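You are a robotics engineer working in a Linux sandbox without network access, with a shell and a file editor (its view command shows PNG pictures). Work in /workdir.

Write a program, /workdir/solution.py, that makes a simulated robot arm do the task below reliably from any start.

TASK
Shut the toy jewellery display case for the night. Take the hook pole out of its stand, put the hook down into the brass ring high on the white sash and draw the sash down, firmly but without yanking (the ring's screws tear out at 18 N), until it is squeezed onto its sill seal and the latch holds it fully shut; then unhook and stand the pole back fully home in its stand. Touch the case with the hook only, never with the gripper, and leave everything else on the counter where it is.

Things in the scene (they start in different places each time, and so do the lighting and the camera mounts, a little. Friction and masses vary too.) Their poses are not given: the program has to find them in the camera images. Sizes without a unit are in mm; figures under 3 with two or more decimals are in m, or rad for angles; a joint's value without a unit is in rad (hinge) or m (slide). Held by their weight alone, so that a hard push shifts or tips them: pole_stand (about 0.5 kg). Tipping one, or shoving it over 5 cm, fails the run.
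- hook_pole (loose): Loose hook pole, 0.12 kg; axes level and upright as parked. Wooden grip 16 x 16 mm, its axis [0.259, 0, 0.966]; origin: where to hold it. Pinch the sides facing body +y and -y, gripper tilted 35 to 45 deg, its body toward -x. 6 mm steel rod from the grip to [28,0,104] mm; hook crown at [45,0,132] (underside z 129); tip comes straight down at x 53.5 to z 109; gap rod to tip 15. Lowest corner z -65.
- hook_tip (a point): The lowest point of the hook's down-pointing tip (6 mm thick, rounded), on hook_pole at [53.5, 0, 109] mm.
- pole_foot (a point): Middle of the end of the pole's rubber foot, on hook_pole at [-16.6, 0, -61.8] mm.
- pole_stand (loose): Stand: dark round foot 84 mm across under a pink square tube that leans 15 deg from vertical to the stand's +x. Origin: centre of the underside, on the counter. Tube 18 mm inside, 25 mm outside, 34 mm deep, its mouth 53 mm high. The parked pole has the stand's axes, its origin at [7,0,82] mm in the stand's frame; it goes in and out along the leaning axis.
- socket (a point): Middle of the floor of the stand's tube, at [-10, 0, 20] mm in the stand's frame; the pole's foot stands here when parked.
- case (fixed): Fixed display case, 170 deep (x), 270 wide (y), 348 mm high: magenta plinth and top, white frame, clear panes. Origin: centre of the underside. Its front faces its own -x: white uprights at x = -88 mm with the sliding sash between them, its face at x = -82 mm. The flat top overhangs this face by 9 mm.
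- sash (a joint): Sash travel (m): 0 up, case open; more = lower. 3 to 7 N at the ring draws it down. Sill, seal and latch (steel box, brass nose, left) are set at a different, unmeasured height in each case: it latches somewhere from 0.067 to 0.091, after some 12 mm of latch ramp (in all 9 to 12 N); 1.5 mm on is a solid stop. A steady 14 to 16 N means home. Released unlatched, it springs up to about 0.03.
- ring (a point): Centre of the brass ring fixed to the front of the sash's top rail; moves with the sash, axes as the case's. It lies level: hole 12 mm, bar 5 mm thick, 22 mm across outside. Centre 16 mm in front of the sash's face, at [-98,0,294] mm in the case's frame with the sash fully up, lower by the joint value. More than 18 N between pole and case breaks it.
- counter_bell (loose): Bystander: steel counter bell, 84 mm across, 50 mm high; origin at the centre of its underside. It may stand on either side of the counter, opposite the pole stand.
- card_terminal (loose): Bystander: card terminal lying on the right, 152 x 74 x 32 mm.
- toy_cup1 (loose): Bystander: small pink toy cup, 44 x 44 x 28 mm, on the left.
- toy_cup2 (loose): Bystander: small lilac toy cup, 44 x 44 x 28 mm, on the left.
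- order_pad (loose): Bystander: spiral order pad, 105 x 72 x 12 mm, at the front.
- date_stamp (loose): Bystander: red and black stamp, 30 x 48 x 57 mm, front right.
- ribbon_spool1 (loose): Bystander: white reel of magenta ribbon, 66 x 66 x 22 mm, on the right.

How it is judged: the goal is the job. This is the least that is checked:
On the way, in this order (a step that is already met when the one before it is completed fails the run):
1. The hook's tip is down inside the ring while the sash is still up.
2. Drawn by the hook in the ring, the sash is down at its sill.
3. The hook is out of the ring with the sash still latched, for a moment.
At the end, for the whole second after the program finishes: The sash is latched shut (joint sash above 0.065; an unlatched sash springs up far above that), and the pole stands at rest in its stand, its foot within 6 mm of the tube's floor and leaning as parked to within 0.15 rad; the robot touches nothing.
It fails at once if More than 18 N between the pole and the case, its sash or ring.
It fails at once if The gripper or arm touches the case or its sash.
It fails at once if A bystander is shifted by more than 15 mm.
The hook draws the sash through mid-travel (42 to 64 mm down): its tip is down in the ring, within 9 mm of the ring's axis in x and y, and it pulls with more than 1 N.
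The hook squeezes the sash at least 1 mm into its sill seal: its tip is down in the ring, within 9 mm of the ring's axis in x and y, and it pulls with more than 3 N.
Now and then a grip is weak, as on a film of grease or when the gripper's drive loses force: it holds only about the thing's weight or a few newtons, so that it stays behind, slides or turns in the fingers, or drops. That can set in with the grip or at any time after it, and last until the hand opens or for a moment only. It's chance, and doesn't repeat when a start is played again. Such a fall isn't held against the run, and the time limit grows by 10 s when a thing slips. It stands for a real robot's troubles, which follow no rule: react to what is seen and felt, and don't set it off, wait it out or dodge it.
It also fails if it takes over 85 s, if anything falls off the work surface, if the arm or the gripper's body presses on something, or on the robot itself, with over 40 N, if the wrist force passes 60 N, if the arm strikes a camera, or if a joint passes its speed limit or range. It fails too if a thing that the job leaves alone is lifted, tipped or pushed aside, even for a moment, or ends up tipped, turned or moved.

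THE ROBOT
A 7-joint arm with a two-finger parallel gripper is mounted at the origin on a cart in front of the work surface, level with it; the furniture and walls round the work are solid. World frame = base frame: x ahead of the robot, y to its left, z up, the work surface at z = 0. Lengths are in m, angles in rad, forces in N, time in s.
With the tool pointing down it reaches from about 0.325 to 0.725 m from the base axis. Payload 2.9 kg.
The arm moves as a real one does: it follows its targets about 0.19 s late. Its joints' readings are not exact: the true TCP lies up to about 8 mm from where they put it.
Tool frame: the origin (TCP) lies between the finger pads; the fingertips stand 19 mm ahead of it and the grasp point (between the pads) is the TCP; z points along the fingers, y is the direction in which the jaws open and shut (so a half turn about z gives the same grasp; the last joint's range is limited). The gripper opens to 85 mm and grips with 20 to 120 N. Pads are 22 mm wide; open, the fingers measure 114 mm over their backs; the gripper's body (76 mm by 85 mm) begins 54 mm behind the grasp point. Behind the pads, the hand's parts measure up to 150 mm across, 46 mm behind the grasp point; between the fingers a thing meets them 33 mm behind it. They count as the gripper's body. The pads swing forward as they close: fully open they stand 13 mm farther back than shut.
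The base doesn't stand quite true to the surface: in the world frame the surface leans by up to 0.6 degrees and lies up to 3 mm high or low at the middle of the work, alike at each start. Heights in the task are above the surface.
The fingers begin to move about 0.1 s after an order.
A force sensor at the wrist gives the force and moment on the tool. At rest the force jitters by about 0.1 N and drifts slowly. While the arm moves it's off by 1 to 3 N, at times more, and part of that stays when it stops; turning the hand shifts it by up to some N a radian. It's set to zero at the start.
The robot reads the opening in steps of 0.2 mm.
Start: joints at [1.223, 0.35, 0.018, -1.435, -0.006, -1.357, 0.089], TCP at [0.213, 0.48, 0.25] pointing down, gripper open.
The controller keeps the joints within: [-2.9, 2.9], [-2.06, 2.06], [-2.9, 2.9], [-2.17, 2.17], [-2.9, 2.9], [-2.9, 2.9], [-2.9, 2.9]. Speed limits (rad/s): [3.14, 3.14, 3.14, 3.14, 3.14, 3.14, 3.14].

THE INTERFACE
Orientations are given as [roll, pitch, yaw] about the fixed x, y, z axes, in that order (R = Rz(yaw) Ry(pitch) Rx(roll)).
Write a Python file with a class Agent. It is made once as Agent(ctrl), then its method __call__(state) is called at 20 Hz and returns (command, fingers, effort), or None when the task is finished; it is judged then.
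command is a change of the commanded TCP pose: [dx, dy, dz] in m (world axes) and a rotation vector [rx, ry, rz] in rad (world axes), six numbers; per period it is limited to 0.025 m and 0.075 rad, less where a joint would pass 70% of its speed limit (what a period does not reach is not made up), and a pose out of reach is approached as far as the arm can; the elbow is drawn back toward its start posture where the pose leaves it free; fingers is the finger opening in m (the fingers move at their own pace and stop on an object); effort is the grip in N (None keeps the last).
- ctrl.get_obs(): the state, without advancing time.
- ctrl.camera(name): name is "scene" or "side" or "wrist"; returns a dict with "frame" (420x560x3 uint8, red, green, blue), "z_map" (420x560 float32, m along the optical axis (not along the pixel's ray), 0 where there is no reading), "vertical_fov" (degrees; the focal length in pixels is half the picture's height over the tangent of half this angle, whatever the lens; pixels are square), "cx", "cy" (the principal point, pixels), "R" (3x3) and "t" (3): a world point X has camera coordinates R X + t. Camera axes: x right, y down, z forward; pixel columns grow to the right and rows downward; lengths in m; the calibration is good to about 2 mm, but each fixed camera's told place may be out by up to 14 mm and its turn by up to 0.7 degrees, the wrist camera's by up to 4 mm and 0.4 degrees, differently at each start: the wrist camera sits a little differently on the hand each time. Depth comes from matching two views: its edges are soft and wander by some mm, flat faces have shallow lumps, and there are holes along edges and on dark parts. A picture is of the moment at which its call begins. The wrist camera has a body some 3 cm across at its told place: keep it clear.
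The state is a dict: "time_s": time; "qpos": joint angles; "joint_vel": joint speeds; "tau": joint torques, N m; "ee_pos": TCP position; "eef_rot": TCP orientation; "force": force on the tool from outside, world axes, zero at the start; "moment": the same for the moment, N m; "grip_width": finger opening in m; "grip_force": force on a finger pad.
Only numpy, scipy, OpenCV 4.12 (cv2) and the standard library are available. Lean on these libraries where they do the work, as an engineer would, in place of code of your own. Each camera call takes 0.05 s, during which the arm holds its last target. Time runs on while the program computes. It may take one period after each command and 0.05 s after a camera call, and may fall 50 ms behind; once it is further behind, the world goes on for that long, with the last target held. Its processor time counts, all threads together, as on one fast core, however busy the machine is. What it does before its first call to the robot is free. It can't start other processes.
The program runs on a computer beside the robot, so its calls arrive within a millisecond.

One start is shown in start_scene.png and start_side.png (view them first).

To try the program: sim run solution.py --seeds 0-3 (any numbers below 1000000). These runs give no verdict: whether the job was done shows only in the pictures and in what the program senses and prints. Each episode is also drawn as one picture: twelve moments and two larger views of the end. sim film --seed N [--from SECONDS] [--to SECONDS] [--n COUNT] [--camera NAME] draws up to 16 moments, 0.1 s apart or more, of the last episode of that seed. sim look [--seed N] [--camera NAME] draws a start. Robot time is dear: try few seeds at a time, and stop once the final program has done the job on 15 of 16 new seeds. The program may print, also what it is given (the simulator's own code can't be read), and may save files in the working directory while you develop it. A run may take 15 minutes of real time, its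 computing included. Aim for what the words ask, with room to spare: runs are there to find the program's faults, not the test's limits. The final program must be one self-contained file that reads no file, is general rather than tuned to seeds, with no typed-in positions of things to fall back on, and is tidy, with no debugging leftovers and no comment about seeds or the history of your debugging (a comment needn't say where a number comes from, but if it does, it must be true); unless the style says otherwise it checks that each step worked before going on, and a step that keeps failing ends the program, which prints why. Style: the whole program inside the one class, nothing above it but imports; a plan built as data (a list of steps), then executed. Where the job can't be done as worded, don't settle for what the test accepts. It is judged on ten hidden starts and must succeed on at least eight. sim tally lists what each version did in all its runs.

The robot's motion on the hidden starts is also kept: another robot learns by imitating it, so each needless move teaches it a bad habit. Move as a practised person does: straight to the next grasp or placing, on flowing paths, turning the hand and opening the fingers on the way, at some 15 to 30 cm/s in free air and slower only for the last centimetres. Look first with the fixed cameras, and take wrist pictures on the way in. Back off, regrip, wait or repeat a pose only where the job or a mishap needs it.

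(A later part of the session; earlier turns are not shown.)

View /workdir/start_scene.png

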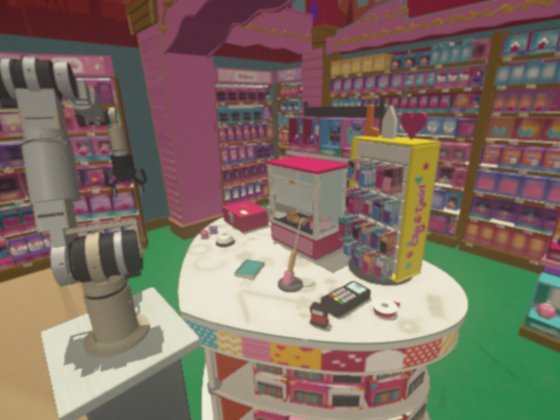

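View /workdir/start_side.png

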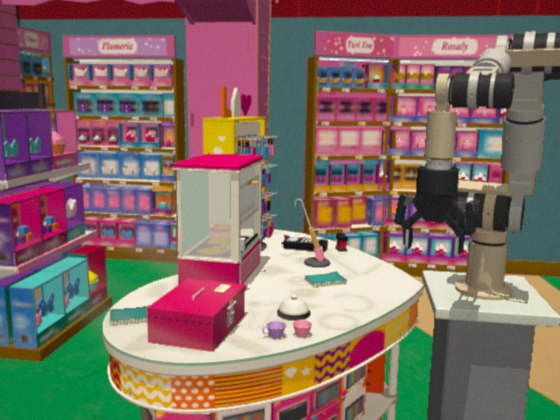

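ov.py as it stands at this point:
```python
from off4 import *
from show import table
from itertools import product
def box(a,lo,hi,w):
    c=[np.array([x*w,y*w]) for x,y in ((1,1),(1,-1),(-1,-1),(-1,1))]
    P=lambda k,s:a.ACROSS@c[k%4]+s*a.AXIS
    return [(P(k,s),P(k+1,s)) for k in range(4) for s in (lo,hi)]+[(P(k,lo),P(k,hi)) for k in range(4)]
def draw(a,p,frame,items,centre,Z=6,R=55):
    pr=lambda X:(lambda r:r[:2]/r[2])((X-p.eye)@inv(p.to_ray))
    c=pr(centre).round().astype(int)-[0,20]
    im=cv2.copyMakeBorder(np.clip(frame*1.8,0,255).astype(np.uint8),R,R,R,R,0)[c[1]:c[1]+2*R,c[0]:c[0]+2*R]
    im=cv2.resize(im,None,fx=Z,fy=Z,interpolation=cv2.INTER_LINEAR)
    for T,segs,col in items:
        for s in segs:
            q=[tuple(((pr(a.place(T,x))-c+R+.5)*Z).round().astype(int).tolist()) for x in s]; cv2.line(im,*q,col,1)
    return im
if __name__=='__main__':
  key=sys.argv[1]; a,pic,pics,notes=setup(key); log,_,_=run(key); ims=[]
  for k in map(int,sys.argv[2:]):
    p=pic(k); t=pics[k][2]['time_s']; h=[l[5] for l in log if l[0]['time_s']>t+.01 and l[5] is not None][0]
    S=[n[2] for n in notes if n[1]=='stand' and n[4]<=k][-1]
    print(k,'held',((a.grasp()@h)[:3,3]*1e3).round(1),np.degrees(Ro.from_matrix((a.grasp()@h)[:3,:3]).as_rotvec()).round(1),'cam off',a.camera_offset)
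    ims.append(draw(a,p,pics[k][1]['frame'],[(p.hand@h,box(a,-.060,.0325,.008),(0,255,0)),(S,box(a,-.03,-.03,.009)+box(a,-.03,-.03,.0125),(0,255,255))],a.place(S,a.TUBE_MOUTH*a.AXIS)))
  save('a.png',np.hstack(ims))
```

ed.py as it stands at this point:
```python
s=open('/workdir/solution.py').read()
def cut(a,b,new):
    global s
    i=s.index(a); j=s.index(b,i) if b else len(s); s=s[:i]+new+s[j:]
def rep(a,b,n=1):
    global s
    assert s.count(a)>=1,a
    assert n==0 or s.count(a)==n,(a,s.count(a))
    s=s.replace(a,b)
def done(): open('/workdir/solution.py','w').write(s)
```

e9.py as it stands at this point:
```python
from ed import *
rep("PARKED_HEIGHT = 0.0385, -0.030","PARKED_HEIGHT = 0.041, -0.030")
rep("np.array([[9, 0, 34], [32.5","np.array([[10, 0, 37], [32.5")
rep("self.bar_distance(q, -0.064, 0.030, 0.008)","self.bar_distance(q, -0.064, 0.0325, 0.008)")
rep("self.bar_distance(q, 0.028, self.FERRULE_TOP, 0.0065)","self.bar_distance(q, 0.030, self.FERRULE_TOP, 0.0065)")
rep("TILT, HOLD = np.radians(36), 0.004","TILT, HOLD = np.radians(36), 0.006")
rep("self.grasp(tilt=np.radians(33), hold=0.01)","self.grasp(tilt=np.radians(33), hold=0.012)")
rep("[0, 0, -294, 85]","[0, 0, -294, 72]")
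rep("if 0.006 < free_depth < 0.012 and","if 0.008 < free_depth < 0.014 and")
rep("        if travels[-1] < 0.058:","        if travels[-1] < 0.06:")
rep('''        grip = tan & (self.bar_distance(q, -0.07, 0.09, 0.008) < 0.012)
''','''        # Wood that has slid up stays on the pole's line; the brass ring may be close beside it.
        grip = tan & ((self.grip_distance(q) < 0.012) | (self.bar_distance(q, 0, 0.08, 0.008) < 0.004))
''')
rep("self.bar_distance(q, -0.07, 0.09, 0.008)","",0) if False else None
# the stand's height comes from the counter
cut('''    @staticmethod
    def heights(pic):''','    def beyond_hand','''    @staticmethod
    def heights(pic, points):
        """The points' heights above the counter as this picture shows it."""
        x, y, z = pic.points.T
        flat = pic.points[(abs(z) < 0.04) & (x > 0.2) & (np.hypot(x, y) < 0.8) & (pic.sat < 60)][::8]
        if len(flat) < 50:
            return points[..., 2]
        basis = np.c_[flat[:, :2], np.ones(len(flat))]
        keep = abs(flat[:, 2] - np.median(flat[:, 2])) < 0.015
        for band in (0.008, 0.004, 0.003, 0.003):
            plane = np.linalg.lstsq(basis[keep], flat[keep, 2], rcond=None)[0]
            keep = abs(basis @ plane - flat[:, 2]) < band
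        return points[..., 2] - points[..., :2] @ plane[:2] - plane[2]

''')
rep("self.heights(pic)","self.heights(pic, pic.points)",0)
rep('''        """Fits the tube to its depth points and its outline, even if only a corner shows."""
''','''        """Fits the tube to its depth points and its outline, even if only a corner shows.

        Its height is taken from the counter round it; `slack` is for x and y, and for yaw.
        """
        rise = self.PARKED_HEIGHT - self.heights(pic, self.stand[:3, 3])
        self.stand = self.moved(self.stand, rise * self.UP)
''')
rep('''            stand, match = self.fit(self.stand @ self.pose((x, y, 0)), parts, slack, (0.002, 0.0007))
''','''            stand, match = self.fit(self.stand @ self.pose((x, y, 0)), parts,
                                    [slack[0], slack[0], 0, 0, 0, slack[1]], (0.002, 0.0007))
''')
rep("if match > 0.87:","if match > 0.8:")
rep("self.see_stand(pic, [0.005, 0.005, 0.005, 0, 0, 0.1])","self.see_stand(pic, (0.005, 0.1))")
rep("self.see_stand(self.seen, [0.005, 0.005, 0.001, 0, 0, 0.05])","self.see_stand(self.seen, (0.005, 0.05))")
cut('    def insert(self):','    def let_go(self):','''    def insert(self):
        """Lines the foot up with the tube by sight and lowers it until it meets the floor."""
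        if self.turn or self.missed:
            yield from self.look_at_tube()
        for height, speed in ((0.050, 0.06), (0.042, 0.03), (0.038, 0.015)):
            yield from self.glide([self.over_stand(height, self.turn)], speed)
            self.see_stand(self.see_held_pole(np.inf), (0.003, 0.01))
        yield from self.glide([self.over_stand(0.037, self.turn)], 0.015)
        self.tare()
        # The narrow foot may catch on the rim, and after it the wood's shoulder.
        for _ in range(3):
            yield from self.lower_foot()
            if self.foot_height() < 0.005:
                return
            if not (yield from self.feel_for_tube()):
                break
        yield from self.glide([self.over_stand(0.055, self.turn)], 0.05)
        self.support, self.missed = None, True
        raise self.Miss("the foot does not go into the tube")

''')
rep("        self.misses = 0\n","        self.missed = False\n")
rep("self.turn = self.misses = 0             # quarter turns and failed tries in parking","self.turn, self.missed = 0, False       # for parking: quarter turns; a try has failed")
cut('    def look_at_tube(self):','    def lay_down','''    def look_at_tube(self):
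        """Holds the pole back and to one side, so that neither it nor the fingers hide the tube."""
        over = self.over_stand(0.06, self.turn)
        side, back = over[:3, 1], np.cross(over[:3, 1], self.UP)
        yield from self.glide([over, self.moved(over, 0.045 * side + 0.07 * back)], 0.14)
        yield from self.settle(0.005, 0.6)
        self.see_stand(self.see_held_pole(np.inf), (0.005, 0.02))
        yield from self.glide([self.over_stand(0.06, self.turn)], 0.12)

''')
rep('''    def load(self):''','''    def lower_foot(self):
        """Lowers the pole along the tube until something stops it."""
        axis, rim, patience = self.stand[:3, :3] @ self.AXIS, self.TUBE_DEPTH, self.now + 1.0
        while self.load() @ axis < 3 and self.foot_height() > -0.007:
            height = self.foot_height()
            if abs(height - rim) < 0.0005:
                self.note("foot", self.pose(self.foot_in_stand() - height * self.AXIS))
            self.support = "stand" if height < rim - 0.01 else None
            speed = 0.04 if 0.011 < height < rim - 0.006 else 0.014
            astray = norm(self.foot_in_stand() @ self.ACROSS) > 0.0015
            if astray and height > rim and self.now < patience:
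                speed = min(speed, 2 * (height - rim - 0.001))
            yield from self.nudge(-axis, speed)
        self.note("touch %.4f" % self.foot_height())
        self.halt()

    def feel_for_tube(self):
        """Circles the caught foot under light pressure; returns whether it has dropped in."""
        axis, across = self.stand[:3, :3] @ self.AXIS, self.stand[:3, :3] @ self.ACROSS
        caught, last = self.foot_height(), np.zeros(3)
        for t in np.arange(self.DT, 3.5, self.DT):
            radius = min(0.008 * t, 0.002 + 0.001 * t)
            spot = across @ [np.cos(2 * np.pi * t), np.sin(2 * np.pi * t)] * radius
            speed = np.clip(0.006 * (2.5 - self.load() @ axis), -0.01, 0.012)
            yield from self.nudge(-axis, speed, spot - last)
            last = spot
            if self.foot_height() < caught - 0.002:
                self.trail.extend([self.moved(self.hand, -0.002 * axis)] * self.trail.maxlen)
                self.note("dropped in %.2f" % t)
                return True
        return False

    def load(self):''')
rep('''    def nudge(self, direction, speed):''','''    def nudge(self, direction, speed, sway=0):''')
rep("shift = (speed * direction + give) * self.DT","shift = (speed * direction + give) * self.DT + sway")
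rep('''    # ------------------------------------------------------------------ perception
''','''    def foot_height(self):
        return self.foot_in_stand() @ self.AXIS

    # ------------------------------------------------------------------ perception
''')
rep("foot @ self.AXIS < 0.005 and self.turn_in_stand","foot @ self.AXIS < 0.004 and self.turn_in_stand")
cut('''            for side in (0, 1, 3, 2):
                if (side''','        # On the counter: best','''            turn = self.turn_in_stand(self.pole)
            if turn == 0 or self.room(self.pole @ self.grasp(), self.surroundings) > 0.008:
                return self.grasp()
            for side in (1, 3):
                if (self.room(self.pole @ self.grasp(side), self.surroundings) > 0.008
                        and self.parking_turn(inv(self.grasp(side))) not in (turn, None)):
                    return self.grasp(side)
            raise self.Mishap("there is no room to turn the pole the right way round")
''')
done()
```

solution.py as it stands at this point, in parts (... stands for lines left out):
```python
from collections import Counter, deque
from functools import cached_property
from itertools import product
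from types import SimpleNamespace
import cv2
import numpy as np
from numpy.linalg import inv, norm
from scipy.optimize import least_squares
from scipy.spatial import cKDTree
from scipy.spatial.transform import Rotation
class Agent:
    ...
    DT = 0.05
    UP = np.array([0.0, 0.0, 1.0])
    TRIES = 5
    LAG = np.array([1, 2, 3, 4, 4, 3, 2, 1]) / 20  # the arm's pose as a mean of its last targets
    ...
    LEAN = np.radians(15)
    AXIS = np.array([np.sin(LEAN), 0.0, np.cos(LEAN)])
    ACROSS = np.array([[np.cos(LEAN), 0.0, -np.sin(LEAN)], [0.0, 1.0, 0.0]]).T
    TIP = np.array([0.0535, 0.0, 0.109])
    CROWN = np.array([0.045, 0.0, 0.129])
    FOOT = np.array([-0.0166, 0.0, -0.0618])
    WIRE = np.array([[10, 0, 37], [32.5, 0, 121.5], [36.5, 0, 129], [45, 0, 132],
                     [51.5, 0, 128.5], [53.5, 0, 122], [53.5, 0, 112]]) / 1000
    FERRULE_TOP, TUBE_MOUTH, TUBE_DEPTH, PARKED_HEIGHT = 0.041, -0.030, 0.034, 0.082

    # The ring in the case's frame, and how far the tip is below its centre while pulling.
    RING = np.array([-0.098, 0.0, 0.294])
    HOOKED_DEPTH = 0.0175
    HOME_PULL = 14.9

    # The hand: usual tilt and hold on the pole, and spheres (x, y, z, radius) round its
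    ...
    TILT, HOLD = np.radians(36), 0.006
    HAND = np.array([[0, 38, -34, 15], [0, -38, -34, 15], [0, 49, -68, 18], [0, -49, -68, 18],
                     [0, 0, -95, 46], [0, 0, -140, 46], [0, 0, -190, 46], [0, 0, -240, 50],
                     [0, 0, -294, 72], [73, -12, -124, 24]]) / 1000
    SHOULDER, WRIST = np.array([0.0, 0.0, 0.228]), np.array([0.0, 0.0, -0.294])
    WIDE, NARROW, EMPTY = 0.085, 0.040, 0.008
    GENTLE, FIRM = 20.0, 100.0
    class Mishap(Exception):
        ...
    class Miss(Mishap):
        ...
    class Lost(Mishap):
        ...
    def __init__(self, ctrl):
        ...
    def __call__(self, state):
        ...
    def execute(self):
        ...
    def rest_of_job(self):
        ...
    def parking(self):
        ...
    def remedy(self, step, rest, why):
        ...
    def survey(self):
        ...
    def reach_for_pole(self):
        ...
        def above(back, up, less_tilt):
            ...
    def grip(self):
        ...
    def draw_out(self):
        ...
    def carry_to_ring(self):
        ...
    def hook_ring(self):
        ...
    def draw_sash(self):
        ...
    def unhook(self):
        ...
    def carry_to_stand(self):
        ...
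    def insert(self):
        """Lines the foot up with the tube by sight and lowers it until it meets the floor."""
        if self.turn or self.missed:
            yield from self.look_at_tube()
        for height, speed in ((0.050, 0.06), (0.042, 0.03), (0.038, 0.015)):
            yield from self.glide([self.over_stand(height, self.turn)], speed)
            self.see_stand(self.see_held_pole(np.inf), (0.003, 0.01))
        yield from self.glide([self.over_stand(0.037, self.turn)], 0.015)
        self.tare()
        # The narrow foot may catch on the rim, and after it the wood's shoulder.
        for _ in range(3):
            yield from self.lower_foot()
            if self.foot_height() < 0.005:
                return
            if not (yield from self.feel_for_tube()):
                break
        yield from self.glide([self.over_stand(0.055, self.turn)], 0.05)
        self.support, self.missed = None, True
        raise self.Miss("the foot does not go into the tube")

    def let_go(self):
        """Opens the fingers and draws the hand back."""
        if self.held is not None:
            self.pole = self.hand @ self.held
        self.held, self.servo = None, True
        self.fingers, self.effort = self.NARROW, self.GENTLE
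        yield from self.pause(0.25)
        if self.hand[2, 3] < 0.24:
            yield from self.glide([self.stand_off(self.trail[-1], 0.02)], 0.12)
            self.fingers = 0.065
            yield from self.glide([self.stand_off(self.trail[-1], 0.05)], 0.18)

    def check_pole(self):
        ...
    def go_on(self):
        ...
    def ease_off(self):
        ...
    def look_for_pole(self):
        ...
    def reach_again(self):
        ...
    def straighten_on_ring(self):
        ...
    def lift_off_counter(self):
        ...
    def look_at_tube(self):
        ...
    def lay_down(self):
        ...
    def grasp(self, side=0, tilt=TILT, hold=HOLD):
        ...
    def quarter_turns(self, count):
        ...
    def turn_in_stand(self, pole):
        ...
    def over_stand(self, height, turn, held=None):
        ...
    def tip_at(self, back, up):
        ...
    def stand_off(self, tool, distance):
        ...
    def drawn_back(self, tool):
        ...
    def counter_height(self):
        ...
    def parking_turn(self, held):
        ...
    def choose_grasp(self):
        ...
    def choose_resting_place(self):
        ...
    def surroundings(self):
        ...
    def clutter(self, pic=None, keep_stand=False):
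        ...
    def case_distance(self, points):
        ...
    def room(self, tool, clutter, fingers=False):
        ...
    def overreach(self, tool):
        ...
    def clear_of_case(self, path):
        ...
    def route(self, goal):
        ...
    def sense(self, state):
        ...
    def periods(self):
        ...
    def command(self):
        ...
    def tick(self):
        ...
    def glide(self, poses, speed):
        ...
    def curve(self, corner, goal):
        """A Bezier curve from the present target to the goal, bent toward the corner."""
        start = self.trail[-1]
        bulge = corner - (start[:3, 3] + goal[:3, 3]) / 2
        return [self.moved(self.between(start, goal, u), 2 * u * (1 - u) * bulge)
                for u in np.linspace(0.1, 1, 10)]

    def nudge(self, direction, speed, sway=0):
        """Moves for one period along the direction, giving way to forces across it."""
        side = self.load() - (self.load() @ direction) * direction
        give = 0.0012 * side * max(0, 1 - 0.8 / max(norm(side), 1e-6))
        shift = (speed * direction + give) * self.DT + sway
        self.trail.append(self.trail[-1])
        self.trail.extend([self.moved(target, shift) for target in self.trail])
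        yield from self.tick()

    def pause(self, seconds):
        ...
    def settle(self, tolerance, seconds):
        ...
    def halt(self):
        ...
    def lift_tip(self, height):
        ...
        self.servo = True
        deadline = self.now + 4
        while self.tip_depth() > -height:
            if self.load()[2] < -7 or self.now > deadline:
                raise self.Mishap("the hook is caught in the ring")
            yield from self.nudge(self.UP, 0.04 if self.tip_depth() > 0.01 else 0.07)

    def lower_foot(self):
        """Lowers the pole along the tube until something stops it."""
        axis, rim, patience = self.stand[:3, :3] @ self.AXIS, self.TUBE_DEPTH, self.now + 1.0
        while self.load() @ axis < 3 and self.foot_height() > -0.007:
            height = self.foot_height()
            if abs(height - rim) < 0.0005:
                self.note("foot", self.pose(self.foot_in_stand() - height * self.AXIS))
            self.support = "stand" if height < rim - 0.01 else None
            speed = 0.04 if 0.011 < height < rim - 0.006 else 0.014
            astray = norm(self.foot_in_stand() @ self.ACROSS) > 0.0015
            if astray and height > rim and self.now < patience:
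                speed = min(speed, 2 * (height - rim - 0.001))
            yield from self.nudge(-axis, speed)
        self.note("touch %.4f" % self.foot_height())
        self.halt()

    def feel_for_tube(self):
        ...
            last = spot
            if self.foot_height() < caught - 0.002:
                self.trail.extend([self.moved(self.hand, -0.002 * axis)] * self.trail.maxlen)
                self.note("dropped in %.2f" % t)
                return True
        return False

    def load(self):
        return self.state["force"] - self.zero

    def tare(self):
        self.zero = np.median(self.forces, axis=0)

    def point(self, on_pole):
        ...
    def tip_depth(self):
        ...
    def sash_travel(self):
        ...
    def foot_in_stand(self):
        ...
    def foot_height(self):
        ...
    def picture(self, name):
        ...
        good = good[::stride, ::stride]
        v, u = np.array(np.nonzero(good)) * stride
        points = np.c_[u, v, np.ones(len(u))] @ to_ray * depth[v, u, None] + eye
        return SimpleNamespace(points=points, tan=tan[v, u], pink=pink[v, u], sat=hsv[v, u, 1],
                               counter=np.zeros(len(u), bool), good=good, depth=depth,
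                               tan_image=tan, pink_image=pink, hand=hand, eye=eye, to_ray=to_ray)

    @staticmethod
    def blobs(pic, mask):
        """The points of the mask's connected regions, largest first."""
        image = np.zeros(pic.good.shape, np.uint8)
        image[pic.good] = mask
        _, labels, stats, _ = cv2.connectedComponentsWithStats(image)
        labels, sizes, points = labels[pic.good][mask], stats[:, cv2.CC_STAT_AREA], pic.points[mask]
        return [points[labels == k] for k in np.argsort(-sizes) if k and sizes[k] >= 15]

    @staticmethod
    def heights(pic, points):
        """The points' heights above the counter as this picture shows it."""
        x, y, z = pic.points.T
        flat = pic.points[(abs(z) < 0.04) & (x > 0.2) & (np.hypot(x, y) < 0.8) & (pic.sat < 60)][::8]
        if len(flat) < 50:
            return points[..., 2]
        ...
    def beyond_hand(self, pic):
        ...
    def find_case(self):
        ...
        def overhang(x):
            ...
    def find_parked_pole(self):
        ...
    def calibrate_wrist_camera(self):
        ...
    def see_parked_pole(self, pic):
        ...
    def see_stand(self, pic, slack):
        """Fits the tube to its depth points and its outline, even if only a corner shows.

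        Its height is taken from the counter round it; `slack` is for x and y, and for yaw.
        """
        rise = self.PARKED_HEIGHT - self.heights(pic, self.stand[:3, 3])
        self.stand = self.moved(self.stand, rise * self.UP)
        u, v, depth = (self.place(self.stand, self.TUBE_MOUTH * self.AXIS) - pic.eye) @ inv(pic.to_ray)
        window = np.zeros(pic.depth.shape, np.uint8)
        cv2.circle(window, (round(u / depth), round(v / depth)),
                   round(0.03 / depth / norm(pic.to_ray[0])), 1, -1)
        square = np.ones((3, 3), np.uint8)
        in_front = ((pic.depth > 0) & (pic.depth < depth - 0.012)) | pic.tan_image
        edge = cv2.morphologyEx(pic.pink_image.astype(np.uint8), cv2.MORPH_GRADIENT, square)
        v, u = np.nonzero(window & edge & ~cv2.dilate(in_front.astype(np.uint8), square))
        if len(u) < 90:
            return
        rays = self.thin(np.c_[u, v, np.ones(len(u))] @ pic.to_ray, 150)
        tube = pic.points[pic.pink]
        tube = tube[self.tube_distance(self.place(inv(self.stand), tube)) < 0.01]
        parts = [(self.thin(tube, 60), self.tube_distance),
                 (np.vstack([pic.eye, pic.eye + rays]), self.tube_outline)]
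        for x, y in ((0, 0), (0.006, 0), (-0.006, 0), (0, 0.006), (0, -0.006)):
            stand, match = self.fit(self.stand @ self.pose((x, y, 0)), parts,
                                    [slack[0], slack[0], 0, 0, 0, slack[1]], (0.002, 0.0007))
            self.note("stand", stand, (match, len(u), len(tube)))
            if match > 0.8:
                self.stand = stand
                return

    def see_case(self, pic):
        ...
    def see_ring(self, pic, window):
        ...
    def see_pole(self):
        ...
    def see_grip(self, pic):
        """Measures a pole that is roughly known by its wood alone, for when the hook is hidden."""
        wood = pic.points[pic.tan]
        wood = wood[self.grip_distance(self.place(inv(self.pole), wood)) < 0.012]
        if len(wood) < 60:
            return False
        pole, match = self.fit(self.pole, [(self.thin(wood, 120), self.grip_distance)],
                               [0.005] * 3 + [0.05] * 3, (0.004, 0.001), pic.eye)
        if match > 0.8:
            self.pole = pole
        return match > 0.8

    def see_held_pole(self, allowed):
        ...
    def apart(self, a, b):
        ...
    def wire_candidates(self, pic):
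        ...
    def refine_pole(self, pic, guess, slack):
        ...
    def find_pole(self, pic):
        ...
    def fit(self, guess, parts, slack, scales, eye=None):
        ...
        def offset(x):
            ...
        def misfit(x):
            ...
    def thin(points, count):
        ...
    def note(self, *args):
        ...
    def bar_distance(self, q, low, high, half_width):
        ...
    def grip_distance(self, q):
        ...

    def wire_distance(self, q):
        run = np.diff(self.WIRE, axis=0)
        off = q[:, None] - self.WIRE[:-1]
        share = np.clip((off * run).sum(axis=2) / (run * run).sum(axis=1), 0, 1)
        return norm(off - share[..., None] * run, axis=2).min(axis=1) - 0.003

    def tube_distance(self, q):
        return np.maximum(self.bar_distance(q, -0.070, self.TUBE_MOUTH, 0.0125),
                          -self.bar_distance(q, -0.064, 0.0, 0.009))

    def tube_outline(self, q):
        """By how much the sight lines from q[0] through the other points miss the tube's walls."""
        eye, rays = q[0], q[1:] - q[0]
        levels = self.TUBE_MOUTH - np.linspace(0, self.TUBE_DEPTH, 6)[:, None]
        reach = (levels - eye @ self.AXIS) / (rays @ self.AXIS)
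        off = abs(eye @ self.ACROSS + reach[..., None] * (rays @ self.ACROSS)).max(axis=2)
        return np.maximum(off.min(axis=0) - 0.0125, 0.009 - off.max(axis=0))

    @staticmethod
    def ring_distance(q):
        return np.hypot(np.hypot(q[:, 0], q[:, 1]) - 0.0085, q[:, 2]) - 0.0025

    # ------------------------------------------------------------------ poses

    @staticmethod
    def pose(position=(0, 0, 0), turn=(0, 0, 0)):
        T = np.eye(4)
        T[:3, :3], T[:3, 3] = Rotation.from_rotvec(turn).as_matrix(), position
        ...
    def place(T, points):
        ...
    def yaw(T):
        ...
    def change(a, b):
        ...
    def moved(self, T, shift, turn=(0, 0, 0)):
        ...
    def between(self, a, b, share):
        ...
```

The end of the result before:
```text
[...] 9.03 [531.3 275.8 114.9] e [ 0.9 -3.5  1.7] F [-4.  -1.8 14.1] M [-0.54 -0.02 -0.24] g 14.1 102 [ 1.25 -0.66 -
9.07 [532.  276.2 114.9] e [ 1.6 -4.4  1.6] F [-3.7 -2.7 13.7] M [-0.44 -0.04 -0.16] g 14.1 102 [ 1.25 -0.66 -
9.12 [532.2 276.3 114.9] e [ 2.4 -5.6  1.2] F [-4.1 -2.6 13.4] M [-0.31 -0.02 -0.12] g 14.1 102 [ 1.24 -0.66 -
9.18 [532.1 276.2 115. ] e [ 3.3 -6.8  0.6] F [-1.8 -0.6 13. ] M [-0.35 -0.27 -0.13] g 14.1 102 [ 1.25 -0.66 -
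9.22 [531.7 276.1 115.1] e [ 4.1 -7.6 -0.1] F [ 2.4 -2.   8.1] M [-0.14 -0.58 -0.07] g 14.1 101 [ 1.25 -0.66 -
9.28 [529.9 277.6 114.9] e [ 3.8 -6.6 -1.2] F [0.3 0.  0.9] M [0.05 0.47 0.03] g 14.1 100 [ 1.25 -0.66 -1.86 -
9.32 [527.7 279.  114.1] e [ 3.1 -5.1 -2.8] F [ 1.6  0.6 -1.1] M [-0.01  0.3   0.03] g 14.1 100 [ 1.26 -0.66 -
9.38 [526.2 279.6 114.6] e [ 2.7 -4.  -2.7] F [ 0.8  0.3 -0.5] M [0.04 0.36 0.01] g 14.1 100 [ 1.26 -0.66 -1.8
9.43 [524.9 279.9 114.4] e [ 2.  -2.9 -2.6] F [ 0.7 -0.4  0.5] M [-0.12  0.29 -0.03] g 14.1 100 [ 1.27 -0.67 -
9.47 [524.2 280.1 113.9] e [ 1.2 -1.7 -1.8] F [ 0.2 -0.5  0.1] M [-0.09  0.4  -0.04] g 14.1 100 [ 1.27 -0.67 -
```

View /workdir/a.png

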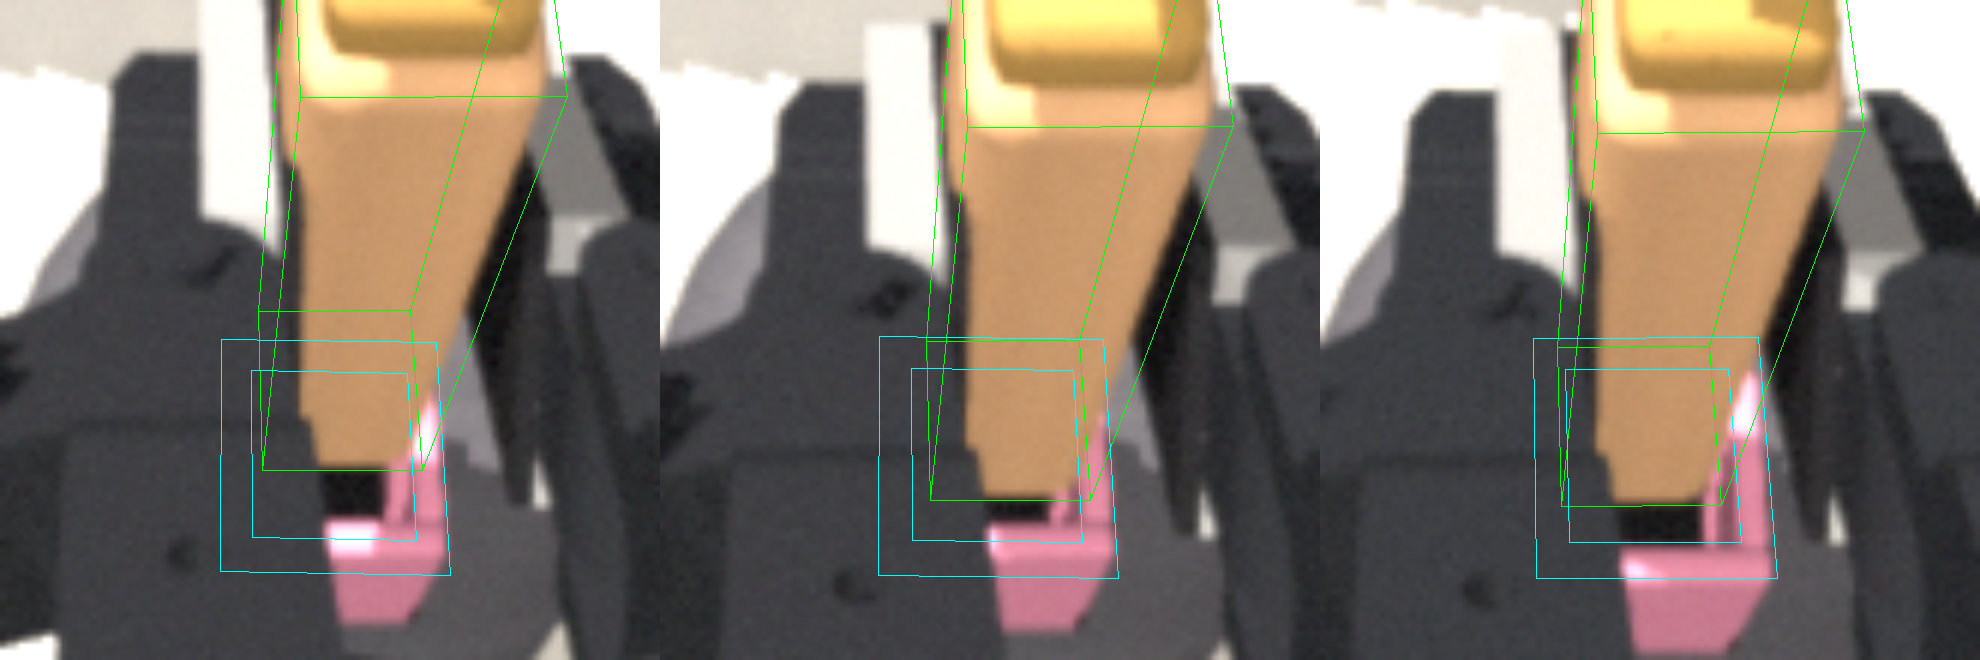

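```bash
cd /workdir && cat > ov2.py <<'EOF'
from ov import *
ims=[]
for key,k in (('0f99',4),('cf4a',4),('7f12',4),('124f',23),('0f99',13),('0f99',33)):
    a,pic,pics,notes=setup(key); p=pic(k)
    if k>4: a.stand=[n[2] for n in notes if n[1]=='stand' and n[4]<=k][-1]; a.see_stand(p,(.005,.02))
    S=a.stand
    ims.append(draw(a,p,pics[k][1]['frame']*.8,[(S,box(a,-.03,-.03,.009)+box(a,-.064,-.03,.0125),(0,255,255))],a.place(S,a.TUBE_MOUTH*a.AXIS-[.01,0,0.015]),Z=7,R=45))
save('a.png',np.vstack([np.hstack(ims[:3]),np.hstack(ims[3:])]))
EOF
python3 ov2.py
```

View /workdir/a.png

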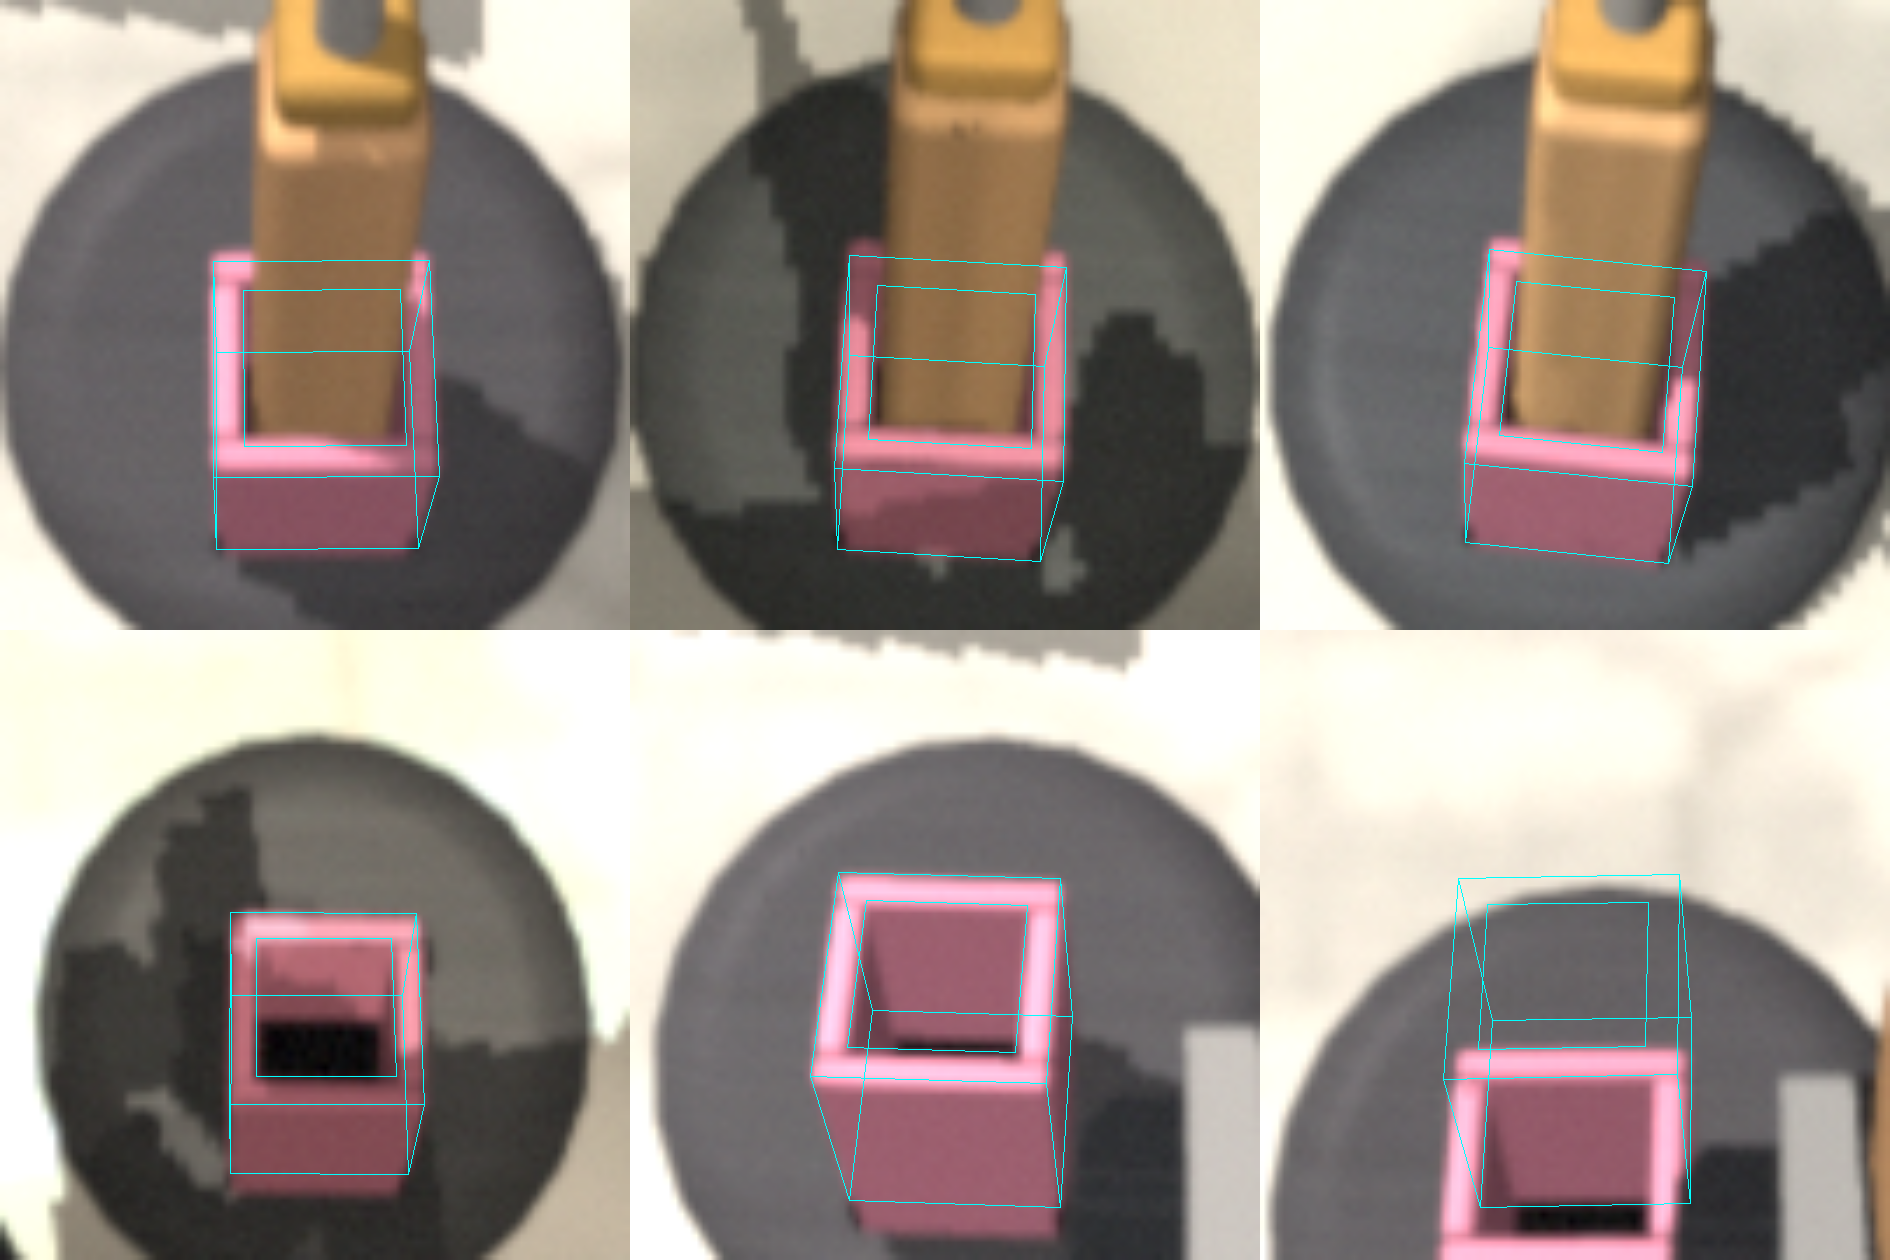

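```bash
cd /workdir && cat > e10.py <<'EOF'
from ed import *
cut('    def tube_distance(self, q):','''    @staticmethod
    def ring_distance''','''    def tube_distance(self, q):
        return np.maximum(self.bar_distance(q, self.TUBE_BASE, self.TUBE_MOUTH, 0.0125),
                          -self.bar_distance(q, self.TUBE_MOUTH - self.TUBE_DEPTH, 0.0, 0.009))

    def tube_outline(self, q):
        """By how much the sight lines from q[0] through the other points miss the tube's walls."""
        outer = self.off_axis(q, np.linspace(self.TUBE_BASE, self.TUBE_MOUTH, 8))
        inner = self.off_axis(q, self.TUBE_MOUTH - np.array([0, self.TUBE_DEPTH]))
        return np.maximum(outer.min(axis=0) - 0.0125, 0.009 - inner.max(axis=0))

    def off_axis(self, q, levels):
        """The half width of the square about the axis that each sight line meets at each level."""
        eye, rays = q[0], q[1:] - q[0]
        reach = (levels[:, None] - eye @ self.AXIS) / (rays @ self.AXIS)
        return abs(eye @ self.ACROSS + reach[..., None] * (rays @ self.ACROSS)).max(axis=2)

''')
rep("    FERRULE_TOP, TUBE_MOUTH, TUBE_DEPTH, PARKED_HEIGHT = 0.041, -0.030, 0.034, 0.082\n",
"    FERRULE_TOP, TUBE_MOUTH, TUBE_BASE = 0.041, -0.030, -0.074\n    TUBE_DEPTH, PARKED_HEIGHT = 0.034, 0.082\n")
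rep("            if match > 0.8:\n                self.stand = stand","            if match > 0.86:\n                self.stand = stand")
cut('''        yield from self.glide([self.over_stand(0.037, self.turn)], 0.015)''','''    def let_go(self):''','''        # There is 1 mm of play. If the pole catches on the rim, lift it off and try close by.
        for aside in 0.0011 * np.array([[0, 0], [1, 1], [1, -1], [-1, -1], [-1, 1]]):
            shift = self.stand[:3, :3] @ self.ACROSS @ aside
            yield from self.glide([self.moved(self.over_stand(0.036, self.turn), shift)], 0.02)
            yield from self.lower_foot(aside)
            if self.foot_height() < 0.005:
                return
            print(f"{self.now:.1f} s, insert: the pole has caught on the tube")
        yield from self.glide([self.over_stand(0.06, self.turn)], 0.05)
        self.support, self.missed = None, True
        raise self.Miss("the foot does not go into the tube")

''')
cut('    def lower_foot(self):','    def load(self):','''    def lower_foot(self, aside):
        """Lowers the pole, `aside` from the tube's axis, until something stops it."""
        axis, rim, patience = self.stand[:3, :3] @ self.AXIS, self.TUBE_DEPTH, self.now + 1.2
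        while self.foot_height() < rim + 0.001 and self.now < patience:
            yield from self.pause(self.DT)
        self.tare()
        while self.load() @ axis < 3 and self.foot_height() > -0.007:
            height = self.foot_height()
            if abs(height - rim + 0.004) < 0.0004:
                self.note("foot", self.pose(self.foot_in_stand() - height * self.AXIS))
            self.support = "stand" if height < rim - 0.01 else None
            speed = 0.04 if 0.011 < height < rim - 0.006 else 0.014
            astray = norm(self.foot_in_stand() @ self.ACROSS - aside) > 0.0012
            if astray and height > rim and self.now < patience:
                speed = min(speed, 2 * (height - rim - 0.001))
            yield from self.nudge(-axis, speed)
        self.note("touch %.4f" % self.foot_height())
        self.halt()

''')
rep('''    def nudge(self, direction, speed, sway=0):''','''    def nudge(self, direction, speed):''')
rep("shift = (speed * direction + give) * self.DT + sway","shift = (speed * direction + give) * self.DT")
done()
EOF
python3 e10.py; cat > ov3.py <<'EOF'
from ov import *
ims=[]
for key,ks in (('0f99',(6,7,8)),('cf4a',(24,25,26)),('7f12',(30,31,32)),('2046',(23,24,25)),('3998',(23,24,25)),('6286',(40,41,42)),('f31b',(23,24,25)),('3562',(49,50,51))):
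    a,pic,pics,notes=setup(key); log,_,_=run(key); out=[]
    a.note=lambda n,T=None,s=0: out.append(np.round(s,2).tolist()) if n=='stand' else 0
    s0=a.stand; a.sightings=0; t=pics[ks[0]][2]['time_s']; a.held=a.gripped=[l[5] for l in log if l[0]['time_s']>t+.01 and l[5] is not None][0]; a.halt=lambda:0
    for k in ks:
        pic(k); p=a.see_held_pole(np.inf); a.see_stand(p,(.003,.01))
    S=a.stand; print(key,((S-s0)[:3,3]*1e3).round(1),out)
    ims.append(draw(a,p,pics[k][1]['frame'],[(p.hand@a.held,box(a,-.060,.0325,.008),(0,255,0)),(S,box(a,-.03,-.03,.009)+box(a,-.074,-.03,.0125),(0,255,255))],a.place(S,a.TUBE_MOUTH*a.AXIS),Z=5,R=50))
save('a.png',np.vstack([np.hstack(ims[:4]),np.hstack(ims[4:])]))
EOF
python3 ov3.py
```

View /workdir/a.png

```text
0f99 [ 1.9 -1.6 -0.8] [[1.0, 128.0, 46.0], [1.0, 143.0, 51.0], [0.98, 135.0, 60.0]]
cf4a [-0.2  1.2 -0.2] [[1.0, 142.0, 41.0], [0.99, 156.0, 49.0], [1.0, 163.0, 75.0]]
7f12 [-0.3  2.5 -0.3] [[0.99, 99.0, 38.0], [0.96, 143.0, 48.0], [0.99, 183.0, 84.0]]
2046 [ 0.5  2.2 -0.8] [[0.99, 125.0, 36.0], [0.99, 132.0, 53.0]]
3998 [-1.5 -0.5  0.1] [[1.0, 145.0, 42.0], [0.99, 147.0, 41.0], [0.96, 155.0, 52.0]]
6286 [-0.8  0.6 -0.3] [[1.0, 179.0, 64.0], [1.0, 158.0, 57.0], [1.0, 196.0, 97.0]]
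f31b [-0.8  2.1 -0.2] [[1.0, 111.0, 28.0], [0.99, 162.0, 59.0]]
3562 [-1.9  0.2 -1.5] [[0.99, 98.0, 41.0], [0.99, 113.0, 36.0], [0.99, 137.0, 57.0]]
```

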